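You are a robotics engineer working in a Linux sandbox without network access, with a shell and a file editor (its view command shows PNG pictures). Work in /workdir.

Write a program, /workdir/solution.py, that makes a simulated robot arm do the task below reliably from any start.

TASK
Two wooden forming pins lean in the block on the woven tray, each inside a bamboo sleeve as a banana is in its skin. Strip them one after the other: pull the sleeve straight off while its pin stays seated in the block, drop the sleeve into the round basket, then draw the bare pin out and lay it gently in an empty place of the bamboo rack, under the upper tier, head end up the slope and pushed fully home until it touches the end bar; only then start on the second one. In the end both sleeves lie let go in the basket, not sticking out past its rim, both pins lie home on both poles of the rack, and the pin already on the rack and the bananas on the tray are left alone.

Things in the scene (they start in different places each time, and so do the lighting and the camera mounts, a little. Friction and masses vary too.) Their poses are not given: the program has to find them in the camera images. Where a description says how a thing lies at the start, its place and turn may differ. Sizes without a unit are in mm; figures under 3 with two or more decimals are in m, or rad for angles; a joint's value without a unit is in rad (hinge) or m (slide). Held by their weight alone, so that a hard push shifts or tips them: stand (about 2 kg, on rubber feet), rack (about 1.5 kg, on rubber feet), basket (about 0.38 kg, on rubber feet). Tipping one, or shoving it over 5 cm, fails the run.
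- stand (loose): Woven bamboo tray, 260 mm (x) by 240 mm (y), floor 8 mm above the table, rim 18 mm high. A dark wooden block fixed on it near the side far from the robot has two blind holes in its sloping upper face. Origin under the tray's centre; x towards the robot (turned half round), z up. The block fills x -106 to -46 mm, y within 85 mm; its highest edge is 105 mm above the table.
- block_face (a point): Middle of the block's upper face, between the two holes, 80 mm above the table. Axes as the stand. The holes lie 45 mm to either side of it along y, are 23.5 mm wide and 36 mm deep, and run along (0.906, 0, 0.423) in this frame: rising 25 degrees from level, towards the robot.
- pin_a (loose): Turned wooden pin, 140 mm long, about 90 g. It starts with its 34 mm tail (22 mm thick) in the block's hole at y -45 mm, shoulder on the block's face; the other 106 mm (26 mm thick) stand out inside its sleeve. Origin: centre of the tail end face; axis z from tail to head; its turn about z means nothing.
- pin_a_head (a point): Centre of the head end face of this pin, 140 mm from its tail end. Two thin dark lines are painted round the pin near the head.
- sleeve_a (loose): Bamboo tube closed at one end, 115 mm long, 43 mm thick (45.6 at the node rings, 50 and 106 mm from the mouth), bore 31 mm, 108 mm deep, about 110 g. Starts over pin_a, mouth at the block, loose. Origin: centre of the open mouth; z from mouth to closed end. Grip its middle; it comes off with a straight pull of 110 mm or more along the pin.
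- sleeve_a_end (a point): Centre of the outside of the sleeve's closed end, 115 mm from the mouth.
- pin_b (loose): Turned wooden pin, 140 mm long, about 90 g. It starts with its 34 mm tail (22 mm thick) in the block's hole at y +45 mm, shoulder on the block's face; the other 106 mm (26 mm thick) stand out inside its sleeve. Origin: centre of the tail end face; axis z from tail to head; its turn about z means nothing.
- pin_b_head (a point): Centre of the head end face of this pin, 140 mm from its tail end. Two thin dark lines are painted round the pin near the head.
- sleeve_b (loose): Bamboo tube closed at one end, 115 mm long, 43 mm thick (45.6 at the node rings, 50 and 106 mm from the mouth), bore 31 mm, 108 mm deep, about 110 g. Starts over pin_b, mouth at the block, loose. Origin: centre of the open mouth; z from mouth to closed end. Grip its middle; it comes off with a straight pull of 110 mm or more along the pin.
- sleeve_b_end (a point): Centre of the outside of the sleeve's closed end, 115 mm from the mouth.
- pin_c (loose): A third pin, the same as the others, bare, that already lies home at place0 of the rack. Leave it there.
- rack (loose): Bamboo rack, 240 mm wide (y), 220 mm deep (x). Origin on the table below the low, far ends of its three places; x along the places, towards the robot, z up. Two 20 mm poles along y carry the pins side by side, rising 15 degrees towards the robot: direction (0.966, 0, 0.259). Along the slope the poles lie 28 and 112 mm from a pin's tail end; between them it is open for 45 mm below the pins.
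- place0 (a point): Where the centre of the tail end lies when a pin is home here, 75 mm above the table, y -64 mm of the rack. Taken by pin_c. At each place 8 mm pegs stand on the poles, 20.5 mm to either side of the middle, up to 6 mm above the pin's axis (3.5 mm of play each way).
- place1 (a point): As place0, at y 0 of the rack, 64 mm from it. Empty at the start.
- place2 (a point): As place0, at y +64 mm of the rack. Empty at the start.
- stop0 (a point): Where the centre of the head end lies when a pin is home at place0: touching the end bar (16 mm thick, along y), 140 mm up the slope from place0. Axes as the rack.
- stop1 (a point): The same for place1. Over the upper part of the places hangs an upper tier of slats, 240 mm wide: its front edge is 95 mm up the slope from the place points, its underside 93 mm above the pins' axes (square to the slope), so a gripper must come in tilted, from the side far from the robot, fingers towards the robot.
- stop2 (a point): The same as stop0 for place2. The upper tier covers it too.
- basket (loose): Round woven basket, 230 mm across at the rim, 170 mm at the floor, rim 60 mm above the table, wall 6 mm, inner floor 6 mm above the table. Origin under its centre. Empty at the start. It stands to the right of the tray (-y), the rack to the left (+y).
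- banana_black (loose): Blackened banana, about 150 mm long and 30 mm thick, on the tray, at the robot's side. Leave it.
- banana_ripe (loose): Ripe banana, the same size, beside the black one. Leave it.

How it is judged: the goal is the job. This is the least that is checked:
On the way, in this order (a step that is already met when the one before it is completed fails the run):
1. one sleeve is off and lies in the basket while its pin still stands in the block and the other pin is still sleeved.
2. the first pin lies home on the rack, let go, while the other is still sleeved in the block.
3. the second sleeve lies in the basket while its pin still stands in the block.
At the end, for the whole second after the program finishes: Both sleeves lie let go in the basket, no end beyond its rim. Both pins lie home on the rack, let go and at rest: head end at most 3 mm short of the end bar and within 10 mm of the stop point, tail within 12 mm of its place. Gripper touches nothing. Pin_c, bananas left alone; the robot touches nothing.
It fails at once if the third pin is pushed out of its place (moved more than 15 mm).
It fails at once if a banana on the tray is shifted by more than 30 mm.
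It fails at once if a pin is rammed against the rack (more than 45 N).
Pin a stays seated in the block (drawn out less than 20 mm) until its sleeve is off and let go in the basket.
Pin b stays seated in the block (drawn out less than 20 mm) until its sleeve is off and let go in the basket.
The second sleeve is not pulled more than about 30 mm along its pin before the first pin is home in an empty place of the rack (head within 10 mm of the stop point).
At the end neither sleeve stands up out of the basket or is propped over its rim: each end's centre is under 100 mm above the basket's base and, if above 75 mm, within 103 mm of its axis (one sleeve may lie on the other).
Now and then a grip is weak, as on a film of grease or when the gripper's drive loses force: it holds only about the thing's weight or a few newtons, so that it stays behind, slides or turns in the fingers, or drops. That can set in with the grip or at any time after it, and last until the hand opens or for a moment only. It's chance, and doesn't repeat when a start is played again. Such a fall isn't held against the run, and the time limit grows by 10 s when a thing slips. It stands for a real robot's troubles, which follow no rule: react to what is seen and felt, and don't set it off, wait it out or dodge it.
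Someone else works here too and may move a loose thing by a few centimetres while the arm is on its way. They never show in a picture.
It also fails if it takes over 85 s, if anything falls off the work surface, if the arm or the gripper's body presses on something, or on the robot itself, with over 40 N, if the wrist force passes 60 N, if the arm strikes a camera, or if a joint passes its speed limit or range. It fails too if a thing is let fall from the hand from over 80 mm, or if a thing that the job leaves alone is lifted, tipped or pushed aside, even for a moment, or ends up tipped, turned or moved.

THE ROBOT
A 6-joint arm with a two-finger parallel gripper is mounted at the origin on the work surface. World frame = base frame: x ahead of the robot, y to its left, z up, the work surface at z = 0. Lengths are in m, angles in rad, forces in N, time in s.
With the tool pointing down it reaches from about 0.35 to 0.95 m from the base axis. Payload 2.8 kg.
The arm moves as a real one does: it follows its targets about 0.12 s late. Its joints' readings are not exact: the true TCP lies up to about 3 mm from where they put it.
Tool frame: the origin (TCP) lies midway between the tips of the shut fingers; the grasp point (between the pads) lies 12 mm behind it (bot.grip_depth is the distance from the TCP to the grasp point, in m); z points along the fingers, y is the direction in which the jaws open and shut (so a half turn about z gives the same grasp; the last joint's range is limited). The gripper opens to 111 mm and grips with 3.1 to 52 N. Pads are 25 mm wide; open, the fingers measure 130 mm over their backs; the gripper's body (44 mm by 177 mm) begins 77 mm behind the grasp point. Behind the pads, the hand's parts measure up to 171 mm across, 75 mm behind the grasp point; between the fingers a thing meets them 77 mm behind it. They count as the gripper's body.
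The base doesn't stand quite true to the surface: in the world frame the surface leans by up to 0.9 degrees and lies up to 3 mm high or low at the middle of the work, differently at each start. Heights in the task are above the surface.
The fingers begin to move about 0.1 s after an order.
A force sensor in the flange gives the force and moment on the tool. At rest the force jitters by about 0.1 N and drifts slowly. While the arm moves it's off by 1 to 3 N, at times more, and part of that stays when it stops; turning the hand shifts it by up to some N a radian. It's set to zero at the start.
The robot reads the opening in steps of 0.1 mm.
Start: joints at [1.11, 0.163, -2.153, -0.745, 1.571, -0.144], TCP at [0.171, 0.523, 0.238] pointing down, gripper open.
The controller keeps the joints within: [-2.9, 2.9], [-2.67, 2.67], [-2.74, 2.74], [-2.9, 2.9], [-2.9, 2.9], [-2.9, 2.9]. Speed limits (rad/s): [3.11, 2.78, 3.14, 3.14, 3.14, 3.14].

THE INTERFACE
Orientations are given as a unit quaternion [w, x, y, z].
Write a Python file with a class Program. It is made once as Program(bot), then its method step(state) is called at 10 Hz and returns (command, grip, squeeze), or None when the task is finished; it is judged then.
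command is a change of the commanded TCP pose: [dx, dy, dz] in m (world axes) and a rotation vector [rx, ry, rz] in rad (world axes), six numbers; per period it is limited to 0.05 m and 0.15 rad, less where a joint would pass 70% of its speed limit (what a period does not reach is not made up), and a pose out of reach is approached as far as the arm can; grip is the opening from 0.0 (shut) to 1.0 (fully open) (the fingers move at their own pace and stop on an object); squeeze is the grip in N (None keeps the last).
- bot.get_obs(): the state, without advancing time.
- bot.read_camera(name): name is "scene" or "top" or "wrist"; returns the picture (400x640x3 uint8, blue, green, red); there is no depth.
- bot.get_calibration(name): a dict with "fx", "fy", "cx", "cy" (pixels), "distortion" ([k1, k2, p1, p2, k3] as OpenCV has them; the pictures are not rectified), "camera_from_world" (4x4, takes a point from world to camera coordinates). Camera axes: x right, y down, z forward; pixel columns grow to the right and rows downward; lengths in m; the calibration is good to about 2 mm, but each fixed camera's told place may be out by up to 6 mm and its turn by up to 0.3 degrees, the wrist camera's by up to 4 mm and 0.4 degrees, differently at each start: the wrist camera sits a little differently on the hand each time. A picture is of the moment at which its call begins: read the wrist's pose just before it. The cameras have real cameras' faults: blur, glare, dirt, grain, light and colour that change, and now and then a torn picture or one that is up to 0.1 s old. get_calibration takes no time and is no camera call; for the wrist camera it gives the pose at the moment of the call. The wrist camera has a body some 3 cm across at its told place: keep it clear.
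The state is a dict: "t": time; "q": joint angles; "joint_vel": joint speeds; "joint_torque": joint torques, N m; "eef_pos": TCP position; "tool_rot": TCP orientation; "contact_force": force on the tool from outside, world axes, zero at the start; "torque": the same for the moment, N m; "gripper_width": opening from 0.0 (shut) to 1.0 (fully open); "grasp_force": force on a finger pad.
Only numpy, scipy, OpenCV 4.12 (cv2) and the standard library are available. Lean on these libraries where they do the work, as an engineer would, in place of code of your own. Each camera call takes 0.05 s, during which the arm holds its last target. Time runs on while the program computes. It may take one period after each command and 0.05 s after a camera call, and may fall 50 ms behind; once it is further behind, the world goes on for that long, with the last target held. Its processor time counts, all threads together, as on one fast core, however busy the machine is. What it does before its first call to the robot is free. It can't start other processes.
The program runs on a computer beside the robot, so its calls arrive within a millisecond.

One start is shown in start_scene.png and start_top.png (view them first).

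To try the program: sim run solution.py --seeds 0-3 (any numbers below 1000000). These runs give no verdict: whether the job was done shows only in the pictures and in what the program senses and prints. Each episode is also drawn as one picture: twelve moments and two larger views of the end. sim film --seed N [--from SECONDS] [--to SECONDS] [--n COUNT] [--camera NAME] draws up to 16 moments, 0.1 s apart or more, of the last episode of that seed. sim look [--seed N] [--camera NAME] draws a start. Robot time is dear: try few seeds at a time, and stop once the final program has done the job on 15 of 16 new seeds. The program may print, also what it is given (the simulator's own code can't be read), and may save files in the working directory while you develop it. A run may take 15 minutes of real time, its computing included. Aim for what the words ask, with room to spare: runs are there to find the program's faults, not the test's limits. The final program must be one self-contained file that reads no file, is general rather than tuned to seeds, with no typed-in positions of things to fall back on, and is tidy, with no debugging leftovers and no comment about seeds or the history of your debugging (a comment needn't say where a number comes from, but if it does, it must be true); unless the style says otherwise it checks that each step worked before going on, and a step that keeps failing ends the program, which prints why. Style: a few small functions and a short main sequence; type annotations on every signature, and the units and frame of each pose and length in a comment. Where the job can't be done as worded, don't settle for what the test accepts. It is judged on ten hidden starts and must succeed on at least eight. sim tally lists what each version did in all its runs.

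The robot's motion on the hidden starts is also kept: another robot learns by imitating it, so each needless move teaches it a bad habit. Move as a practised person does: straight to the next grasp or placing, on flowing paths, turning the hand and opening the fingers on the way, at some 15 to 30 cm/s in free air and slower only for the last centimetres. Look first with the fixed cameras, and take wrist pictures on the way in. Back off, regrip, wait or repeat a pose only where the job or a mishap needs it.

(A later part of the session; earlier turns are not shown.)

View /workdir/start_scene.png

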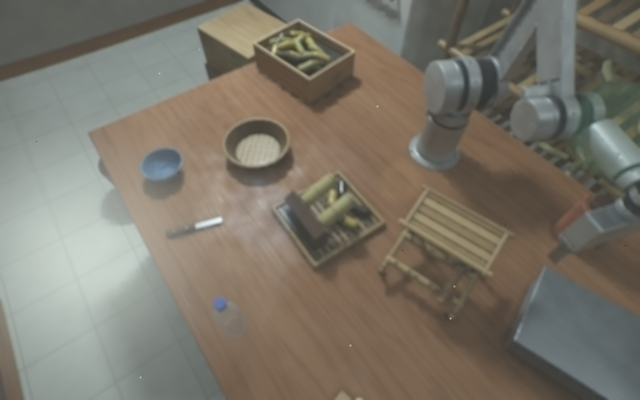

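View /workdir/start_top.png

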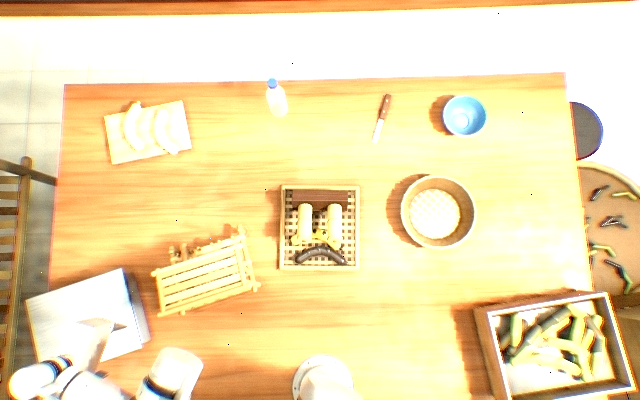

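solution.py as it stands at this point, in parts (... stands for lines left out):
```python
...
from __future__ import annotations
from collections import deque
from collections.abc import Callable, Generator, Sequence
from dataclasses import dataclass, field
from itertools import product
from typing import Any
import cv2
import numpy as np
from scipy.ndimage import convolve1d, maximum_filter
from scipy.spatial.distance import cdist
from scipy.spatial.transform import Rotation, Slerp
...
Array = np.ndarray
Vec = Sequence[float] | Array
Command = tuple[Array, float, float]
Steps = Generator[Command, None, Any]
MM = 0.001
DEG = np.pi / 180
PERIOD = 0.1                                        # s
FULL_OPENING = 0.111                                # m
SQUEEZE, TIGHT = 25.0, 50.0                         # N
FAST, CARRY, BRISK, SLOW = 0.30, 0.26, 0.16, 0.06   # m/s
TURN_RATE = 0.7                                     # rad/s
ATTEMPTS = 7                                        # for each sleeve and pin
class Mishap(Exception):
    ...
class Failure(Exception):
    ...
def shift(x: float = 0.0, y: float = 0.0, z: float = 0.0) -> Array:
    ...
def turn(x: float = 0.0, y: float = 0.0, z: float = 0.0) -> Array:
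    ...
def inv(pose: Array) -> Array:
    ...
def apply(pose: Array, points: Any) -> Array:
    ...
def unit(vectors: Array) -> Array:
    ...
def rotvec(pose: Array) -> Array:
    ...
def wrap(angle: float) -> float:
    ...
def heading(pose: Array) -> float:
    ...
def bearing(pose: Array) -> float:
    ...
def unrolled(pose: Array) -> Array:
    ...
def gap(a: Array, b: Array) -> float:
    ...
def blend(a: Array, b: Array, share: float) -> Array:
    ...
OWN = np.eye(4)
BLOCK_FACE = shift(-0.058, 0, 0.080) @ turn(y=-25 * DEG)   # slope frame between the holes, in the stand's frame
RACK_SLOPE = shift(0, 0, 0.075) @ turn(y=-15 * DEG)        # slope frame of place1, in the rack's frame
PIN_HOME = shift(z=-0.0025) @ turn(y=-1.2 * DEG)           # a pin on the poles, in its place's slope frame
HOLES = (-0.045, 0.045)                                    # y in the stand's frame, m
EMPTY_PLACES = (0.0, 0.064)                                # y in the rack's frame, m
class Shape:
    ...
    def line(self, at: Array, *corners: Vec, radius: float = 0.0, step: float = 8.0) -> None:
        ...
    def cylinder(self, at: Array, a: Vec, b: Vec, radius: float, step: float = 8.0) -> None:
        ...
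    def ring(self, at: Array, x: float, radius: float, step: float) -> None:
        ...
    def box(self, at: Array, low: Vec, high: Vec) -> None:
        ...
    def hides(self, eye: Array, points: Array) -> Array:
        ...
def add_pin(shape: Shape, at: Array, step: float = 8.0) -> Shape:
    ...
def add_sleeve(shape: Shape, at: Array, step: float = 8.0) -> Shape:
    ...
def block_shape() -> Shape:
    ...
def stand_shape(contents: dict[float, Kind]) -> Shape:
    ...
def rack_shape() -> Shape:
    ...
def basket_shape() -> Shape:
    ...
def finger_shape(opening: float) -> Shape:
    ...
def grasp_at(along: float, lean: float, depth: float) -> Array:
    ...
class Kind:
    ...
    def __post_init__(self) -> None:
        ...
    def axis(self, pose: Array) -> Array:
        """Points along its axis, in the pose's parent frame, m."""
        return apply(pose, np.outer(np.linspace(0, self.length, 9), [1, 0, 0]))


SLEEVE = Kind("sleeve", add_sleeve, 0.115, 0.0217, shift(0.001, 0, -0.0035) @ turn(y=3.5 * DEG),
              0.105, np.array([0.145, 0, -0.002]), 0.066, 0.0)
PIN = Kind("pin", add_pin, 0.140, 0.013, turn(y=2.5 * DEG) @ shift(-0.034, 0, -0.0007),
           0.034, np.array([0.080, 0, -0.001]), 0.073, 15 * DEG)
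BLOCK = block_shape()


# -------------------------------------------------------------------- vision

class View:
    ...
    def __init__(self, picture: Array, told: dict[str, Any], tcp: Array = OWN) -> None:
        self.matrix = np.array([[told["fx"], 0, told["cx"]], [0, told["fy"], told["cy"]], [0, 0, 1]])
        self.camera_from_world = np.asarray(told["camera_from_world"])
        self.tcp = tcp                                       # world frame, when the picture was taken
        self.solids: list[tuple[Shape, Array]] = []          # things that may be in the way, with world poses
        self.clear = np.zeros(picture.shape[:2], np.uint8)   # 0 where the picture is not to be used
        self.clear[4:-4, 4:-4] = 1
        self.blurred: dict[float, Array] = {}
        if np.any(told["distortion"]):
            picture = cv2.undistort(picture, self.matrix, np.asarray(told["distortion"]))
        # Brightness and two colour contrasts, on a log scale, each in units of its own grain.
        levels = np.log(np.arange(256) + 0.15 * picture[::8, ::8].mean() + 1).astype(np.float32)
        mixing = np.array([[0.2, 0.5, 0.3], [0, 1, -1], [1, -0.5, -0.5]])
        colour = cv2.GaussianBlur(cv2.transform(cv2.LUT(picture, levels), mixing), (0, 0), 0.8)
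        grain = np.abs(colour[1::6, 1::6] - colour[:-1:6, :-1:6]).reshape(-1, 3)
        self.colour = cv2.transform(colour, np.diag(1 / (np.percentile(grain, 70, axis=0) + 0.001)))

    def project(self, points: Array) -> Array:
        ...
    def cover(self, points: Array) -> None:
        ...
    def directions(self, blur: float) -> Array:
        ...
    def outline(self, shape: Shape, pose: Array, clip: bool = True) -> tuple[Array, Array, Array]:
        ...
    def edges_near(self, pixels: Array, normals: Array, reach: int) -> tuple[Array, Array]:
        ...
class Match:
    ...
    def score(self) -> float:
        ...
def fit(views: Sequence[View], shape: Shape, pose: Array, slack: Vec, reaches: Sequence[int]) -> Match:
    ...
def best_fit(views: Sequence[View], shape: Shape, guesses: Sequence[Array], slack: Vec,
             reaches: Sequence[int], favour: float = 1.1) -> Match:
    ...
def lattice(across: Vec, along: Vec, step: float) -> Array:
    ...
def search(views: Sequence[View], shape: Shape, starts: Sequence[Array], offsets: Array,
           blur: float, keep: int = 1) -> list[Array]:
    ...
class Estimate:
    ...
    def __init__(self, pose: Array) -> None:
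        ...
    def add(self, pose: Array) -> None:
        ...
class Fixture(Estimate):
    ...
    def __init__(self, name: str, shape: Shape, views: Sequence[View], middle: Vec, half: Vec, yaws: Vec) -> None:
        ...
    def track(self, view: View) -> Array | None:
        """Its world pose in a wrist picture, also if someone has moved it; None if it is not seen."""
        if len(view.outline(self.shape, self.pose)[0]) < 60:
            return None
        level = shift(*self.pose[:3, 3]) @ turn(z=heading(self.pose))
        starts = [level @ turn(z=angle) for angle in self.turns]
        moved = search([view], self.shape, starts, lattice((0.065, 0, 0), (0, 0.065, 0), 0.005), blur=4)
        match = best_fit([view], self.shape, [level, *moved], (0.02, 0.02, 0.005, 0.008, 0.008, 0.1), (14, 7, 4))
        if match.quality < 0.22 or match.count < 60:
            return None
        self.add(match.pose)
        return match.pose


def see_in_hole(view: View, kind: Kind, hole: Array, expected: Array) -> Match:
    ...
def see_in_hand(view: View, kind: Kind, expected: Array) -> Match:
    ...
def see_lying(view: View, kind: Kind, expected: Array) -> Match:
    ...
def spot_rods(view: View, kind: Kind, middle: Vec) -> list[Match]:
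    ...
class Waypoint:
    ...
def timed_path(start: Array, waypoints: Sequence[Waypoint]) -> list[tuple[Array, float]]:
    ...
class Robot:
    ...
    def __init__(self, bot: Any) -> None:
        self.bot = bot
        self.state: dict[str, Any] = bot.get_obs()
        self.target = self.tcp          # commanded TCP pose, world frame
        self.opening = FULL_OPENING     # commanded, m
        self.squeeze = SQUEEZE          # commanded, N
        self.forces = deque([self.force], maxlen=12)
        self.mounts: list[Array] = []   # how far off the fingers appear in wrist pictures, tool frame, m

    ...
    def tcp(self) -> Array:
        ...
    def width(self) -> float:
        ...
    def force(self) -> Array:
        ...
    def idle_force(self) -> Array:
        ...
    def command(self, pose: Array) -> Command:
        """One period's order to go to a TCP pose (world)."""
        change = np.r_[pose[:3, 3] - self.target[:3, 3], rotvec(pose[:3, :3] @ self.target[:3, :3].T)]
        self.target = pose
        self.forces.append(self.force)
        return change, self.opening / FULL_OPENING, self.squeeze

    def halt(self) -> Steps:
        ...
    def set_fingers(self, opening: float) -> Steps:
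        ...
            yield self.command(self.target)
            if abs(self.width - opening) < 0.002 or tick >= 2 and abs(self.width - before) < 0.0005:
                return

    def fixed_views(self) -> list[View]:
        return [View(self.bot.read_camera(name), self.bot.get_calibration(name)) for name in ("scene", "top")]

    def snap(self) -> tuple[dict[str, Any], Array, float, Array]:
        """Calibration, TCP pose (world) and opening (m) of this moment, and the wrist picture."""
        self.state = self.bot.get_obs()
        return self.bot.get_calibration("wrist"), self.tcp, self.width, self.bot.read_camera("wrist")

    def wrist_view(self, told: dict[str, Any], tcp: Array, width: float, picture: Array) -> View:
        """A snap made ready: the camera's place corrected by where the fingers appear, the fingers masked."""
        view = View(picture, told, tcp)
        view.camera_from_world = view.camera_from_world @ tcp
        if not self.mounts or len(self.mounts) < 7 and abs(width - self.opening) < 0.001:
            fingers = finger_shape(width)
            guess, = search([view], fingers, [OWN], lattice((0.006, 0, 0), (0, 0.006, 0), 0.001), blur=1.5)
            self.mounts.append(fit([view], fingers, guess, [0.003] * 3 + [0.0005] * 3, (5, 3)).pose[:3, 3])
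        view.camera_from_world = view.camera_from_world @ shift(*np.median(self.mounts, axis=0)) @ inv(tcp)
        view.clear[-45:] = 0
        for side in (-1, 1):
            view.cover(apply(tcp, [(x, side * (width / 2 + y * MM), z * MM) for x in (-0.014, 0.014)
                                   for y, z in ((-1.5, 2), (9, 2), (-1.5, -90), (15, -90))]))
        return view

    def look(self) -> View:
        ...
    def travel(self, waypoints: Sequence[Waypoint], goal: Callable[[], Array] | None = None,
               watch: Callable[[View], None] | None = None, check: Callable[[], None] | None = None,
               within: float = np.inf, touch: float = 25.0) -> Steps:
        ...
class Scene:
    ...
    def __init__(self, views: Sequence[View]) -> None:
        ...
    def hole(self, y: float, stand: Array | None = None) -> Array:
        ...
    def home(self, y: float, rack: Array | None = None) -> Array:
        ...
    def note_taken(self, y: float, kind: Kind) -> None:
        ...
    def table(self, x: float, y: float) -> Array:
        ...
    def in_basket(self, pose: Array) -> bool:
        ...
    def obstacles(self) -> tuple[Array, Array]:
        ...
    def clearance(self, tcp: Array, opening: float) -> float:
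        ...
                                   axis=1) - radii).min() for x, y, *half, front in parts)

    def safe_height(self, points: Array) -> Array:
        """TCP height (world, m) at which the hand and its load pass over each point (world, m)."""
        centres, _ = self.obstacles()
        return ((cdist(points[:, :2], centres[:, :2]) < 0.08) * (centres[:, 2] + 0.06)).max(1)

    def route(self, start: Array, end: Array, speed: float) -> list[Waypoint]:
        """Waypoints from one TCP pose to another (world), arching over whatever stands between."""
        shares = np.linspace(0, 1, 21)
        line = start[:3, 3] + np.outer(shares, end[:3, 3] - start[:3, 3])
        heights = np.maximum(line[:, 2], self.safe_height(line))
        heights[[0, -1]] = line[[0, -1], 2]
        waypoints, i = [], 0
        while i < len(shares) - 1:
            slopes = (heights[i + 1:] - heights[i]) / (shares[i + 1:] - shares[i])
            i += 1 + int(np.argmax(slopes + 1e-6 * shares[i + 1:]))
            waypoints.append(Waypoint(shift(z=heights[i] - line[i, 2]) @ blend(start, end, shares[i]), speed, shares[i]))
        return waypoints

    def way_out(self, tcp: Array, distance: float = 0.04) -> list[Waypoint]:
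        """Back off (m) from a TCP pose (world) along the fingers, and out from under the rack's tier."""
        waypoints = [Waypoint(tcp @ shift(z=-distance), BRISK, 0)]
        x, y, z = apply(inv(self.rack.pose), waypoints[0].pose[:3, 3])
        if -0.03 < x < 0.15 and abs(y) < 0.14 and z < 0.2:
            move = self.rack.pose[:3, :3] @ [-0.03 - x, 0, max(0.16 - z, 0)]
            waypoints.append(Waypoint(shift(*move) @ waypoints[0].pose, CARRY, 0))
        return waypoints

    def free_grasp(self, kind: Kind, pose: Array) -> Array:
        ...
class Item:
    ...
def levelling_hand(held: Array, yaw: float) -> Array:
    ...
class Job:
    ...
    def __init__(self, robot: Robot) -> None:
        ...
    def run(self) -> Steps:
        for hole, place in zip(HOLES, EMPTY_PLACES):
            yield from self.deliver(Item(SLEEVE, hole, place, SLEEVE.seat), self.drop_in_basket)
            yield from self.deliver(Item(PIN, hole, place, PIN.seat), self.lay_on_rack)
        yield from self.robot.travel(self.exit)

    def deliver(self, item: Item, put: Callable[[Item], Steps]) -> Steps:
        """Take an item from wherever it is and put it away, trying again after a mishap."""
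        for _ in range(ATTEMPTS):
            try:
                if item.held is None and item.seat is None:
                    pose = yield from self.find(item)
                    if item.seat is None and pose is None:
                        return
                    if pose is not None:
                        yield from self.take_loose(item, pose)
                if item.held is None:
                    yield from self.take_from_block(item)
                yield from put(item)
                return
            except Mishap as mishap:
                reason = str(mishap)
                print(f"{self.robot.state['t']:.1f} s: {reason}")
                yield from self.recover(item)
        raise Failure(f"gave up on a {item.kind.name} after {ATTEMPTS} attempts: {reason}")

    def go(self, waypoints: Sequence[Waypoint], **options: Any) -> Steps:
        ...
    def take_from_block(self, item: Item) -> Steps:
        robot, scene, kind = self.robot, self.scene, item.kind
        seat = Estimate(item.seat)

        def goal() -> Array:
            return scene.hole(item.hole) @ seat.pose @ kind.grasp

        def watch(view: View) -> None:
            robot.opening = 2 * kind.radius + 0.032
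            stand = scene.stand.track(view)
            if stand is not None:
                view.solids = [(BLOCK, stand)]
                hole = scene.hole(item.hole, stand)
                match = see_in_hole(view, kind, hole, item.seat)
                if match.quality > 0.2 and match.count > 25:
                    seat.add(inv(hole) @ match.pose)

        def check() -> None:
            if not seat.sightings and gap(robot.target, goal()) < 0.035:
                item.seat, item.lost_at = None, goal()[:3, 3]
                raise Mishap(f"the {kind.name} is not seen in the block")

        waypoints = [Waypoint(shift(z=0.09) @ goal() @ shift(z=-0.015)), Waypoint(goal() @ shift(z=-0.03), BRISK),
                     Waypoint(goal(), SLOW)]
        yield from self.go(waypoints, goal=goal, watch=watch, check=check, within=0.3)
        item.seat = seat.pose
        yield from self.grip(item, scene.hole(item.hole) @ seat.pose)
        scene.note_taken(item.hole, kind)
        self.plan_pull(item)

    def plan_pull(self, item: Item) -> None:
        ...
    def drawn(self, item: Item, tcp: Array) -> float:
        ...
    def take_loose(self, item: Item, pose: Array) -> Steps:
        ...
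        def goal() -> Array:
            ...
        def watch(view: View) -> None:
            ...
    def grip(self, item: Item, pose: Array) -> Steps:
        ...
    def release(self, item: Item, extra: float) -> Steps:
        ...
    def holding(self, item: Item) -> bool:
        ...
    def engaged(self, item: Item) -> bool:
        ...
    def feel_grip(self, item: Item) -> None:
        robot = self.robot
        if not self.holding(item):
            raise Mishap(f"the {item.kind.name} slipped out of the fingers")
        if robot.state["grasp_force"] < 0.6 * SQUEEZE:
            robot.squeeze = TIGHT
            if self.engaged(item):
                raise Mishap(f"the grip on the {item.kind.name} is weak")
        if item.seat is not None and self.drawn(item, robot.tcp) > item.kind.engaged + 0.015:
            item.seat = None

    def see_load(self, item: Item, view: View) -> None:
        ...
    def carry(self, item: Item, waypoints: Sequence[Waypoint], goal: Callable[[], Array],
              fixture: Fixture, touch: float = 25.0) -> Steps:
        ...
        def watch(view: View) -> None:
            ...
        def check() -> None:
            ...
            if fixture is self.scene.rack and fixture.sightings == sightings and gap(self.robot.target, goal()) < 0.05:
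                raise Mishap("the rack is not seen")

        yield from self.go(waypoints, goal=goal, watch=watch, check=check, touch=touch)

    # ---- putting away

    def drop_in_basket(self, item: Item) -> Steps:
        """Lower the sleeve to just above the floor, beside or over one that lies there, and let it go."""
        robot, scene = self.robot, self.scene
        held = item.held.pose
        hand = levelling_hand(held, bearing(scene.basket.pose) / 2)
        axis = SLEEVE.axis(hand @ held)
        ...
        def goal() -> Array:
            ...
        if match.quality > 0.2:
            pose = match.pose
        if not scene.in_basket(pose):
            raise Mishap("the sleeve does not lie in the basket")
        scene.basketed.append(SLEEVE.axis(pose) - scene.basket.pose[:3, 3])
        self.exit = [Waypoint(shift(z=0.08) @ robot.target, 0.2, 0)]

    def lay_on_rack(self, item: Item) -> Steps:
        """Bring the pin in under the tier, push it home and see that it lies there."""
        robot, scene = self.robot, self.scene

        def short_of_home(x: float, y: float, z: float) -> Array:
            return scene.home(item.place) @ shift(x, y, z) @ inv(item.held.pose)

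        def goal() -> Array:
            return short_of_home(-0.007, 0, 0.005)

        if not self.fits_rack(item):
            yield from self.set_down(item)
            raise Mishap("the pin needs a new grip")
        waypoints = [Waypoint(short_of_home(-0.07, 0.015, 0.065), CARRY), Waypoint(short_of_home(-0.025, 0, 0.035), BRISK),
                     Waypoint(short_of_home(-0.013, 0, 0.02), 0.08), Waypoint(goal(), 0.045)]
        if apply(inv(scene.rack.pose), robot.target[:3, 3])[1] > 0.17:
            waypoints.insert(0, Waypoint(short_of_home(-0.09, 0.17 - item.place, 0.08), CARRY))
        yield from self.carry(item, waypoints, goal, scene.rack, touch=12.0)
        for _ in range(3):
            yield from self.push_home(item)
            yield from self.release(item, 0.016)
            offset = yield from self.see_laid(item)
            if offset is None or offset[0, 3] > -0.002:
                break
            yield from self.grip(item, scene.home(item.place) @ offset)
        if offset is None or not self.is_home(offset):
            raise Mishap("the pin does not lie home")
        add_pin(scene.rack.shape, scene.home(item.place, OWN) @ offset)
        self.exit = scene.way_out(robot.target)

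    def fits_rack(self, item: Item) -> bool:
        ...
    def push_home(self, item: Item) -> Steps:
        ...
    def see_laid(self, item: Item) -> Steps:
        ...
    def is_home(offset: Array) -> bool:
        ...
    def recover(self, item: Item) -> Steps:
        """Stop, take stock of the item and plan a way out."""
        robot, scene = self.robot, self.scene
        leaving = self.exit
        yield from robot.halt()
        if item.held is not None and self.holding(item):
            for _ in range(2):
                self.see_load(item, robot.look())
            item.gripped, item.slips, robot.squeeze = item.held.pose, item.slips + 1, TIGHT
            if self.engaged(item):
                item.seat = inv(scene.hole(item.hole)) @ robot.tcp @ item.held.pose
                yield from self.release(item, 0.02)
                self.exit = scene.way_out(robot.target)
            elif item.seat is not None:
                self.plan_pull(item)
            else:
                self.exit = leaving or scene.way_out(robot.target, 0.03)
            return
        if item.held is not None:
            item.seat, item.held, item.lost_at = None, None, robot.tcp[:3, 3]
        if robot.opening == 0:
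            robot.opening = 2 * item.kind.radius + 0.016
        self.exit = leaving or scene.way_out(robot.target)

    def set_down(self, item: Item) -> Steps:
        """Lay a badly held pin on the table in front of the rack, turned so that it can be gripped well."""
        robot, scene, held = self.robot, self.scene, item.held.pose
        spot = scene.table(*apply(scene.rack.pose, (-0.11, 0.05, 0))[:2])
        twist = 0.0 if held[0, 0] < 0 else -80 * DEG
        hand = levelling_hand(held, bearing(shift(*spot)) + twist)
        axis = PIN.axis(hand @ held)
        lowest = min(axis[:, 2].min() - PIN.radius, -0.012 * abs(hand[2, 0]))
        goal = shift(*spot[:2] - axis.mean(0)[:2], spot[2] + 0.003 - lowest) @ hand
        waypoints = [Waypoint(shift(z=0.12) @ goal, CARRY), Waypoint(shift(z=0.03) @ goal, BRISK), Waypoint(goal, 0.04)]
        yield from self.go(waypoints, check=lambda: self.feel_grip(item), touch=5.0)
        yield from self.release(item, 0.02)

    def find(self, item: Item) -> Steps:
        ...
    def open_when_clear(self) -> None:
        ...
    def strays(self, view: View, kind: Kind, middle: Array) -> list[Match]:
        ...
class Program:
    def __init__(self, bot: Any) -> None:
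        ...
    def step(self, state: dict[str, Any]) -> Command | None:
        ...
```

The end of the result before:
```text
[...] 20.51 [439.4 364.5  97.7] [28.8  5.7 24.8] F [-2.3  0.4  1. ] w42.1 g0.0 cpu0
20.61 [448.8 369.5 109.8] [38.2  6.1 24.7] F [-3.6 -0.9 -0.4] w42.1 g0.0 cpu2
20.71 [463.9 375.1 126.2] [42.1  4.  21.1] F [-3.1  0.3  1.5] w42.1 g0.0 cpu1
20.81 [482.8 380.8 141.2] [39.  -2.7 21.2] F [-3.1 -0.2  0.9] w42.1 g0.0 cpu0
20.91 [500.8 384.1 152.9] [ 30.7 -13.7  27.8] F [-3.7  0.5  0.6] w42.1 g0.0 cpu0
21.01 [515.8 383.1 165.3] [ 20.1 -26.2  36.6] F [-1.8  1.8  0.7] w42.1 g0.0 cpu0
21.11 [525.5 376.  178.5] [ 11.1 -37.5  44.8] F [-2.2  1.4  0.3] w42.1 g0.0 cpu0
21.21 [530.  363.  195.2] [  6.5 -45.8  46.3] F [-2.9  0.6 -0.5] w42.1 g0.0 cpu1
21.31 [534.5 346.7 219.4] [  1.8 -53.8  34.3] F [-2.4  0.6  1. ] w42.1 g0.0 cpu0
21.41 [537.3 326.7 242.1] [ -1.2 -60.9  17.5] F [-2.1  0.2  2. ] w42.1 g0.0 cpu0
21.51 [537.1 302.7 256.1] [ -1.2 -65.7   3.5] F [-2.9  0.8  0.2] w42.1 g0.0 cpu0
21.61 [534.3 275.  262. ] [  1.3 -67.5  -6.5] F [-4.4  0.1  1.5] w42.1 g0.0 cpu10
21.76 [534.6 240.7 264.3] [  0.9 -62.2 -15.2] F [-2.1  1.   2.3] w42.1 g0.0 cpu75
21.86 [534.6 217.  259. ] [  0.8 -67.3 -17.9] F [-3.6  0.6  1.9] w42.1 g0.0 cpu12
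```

```bash
cd /workdir; cat > dev/ed.py <<'E'
def edit(*pairs):
    s=open('/workdir/solution.py').read()
    for a,b in zip(pairs[::2],pairs[1::2]):
        assert s.count(a)==1,(s.count(a),a)
        s=s.replace(a,b)
    open('/workdir/solution.py','w').write(s)
E
cd dev; python3 - <<'E'
from ed import edit
edit(
'''        self.tcp = tcp                                       # world frame, when the picture was taken
''','''        self.tcp = self.tcp_before = tcp                     # world frame: at the call, and a period earlier
''',
'''        self.add(match.pose)
        return match.pose
''','''        # A picture may be up to a period old; if that explains a jump, the thing has not moved.
        undone = [blend(view.tcp, view.tcp_before, age) @ inv(view.tcp) @ match.pose for age in np.linspace(0, 1, 9)]
        stale = min(undone, key=lambda pose: gap(pose, self.pose))
        self.add(stale if 2 * gap(stale, self.pose) < gap(match.pose, self.pose) else match.pose)
        return match.pose
''',
'''        self.target = self.tcp          # commanded TCP pose, world frame
''','''        self.target = self.tcp          # commanded TCP pose, world frame
        self.tcp_before = self.tcp      # measured a period ago, world frame
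''',
'''        self.target = pose
        self.forces''','''        self.target, self.tcp_before = pose, self.tcp
        self.forces''',
'''    def snap(self) -> tuple[dict[str, Any], Array, float, Array]:
        """Calibration, TCP pose (world) and opening (m) of this moment, and the wrist picture."""
        self.state = self.bot.get_obs()
        return self.bot.get_calibration("wrist"), self.tcp, self.width, self.bot.read_camera("wrist")

    def wrist_view(self, told: dict[str, Any], tcp: Array, width: float, picture: Array) -> View:''',
'''    def snap(self) -> tuple[dict[str, Any], Array, Array, float, Array]:
        """Calibration, TCP poses (world) of now and a period ago, opening (m), and the wrist picture."""
        self.state = self.bot.get_obs()
        return self.bot.get_calibration("wrist"), self.tcp, self.tcp_before, self.width, self.bot.read_camera("wrist")

    def wrist_view(self, told: dict[str, Any], tcp: Array, tcp_before: Array, width: float, picture: Array) -> View:''',
'''        view.camera_from_world = view.camera_from_world @ tcp
''','''        view.tcp_before, view.camera_from_world = tcp_before, view.camera_from_world @ tcp
''',
'''    def route(self, start: Array, end: Array, speed: float) -> list[Waypoint]:
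        """Waypoints from one TCP pose to another (world), arching over whatever stands between."""
''','''    def route(self, start: Array, end: Array, speed: float) -> list[Waypoint]:
        """Waypoints from one TCP pose to another (world); to and from the rack's front they pass round the tier."""
        corner = np.array([-0.035, 0.17, 0.15])   # rack's frame, m
        ends = apply(inv(self.rack.pose), [start[:3, 3], end[:3, 3]])
        front, beyond = ends[np.argsort(ends[:, 1])]
        if not (front[0] < 0.01 and front[1] < corner[1] - 0.02 and beyond[1] > corner[1] + 0.02):
            return self.arch(start, end, speed)
        legs = np.linalg.norm(ends - corner, axis=1)
        via = blend(start, end, legs[0] / legs.sum())
        via[:3, 3] = apply(self.rack.pose, corner)
        inward = ends[1, 1] < ends[0, 1]
        first = [Waypoint(w.pose, speed, w.follow * inward) for w in self.arch(start, via, speed)]
        return first + [Waypoint(w.pose, speed, max(w.follow, inward)) for w in self.arch(via, end, speed)]

    def arch(self, start: Array, end: Array, speed: float) -> list[Waypoint]:
        """Waypoints from one TCP pose to another (world), over whatever stands between."""
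''',
'''        if apply(inv(scene.rack.pose), robot.target[:3, 3])[1] > 0.17:
            waypoints.insert(0, Waypoint(short_of_home(-0.09, 0.17 - item.place, 0.08), CARRY))
''','',
'''short_of_home(-0.07, 0.015, 0.065)''','''short_of_home(-0.075, 0.015, 0.065)''',
'''        seat = Estimate(item.seat)
''','''        seat = Estimate(item.seat)
        looks = []
''',
'''            stand = scene.stand.track(view)
            if stand is not None:''','''            looks.append(view.tcp)
            stand = scene.stand.track(view)
            if stand is not None:''',
'''            if not seat.sightings and gap(robot.target, goal()) < 0.035:''','''            if len(looks) > 3 and not seat.sightings and gap(robot.target, goal()) < 0.035:''',
'''            if self.engaged(item):
                item.seat = inv(scene.hole(item.hole)) @ robot.tcp @ item.held.pose
                yield from self.release(item, 0.02)
                self.exit = scene.way_out(robot.target)
''','''            if self.engaged(item):
                yield from self.regrip(item)
''',
'''    def set_down(self''','''    def regrip(self, item: Item) -> Steps:
        """Let go of an item that is still in the block. Grip it again on the spot if the hand has hardly moved."""
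        pose = self.robot.tcp @ item.held.pose
        in_place = self.drawn(item, self.robot.tcp) < 0.005 and gap(pose @ item.kind.grasp, self.robot.tcp) < 0.008
        item.seat = inv(self.scene.hole(item.hole)) @ pose
        yield from self.release(item, 0.02)
        if in_place:
            yield from self.grip(item, pose)
            self.plan_pull(item)
        else:
            self.exit = self.scene.way_out(self.robot.target)

    def set_down(self''',
'''shift(-0.034, 0, -0.0007)''','''shift(-0.0355, 0, -0.0007)''',
# a mishap during recovery is one more attempt
'''        for _ in range(ATTEMPTS):
            try:
''','''        reason = ""
        for _ in range(ATTEMPTS):
            try:
                if reason:
                    yield from self.recover(item)
''',
'''                yield from self.recover(item)
        raise''','''        raise''',
)
E
cat > inj.py <<'E'

import random as _rd
_rd.seed(_os.urandom(8))
_plan={k:_rd.uniform(*RANGES[k%2]) for k in _rd.sample(ITEMS,NDROP)}
_open=[0]
def _inject(s,st,r):
    job,item,name,t0=_job[0]
    k=2*(item.hole>0)+(item.kind is PIN)
    if name in('drop_in_basket','lay_on_rack') and k in _plan and st['t']-t0>_plan[k]:
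        print(f"INJECT drop {item.kind.name} at {st['t']:.1f} (+{_plan.pop(k):.1f})");_open[0]=2
    if _open[0]:
        _open[0]-=1;return r[0],(2*item.kind.radius+.004)/.111,r[2]
    return r
E
cd ..; (cat solution.py dev/wrap.py; echo "RANGES=[(1.3,3.4),(0.9,3.8)];ITEMS=[0,1,2,3];NDROP=2"; cat dev/inj.py) > dev/runi.py; time sim run dev/runi.py --seeds 5-8
```

```text
seed 5: stopped at 29.41 s: the arm or the gripper's body pressed on something with over 40 N (arm forearm on rack_c23) (29.41 s, 1.38 s of it while the program computed)
  peaks (forces smoothed over 0.04 s; joint_speed as a share of its limit): {'wrist_N': 15.58, 'joint_speed': 0.35}
  printed:
    INJECT drop pin at 17.8 (+3.0)
    20.1 s: the pin does not lie home
seed 6: ran (59.47 s, 2.67 s of it while the program computed)
  peaks (forces smoothed over 0.04 s; joint_speed as a share of its limit): {'wrist_N': 6.91, 'joint_speed': 0.56}
  printed:
    INJECT drop sleeve at 8.2 (+3.0)
    8.8 s: the sleeve slipped out of the fingers
    INJECT drop sleeve at 35.7 (+2.2)
    36.4 s: the sleeve slipped out of the fingers
    53.2 s: the pin has shifted in the fingers
    log 17200_13656 t 58.1 weak [8.5, 8.6, 36.0, 36.1] laid [[-0.5, -1.0, -0.1], [-1.2, 1.0, 0.2]]
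seed 7: ran (52.64 s, 1.49 s of it while the program computed)
  peaks (forces smoothed over 0.04 s; joint_speed as a share of its limit): {'wrist_N': 12.98, 'joint_speed': 0.36}
  printed:
    INJECT drop pin at 17.9 (+2.1)
    18.4 s: the pin slipped out of the fingers
    INJECT drop sleeve at 36.9 (+3.0)
    37.5 s: the sleeve slipped out of the fingers
    45.7 s: the pin has shifted in the fingers
    log 17154_13651 t 51.3 weak [18.2, 18.3, 37.1, 37.2] laid [[-0.5, -0.0, -0.2], [-1.1, -0.5, 0.0]]
seed 8: stopped at 27.95 s: the arm or the gripper's body pressed on something with over 40 N (arm forearm on rack_c23) (27.95 s, 1.87 s of it while the program computed)
  peaks (forces smoothed over 0.04 s; joint_speed as a share of its limit): {'wrist_N': 29.56, 'joint_speed': 0.46}; upsets: ['basket was moved 16 mm at 8.3 s']
  printed:
    INJECT drop pin at 18.7 (+3.5)
    19.3 s: the hand ran into something
    22.9 s: the pin needs a new grip
seed 5 drawn, picture: /workdir/pics/film_22_5.png
seed 6 drawn, picture: /workdir/pics/film_22_6.png
seed 7 drawn, picture: /workdir/pics/film_22_7.png
seed 8 drawn, picture: /workdir/pics/film_22_8.png
4 run

real	4m59.975s
user	0m0.040s
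sys	0m0.012s
```

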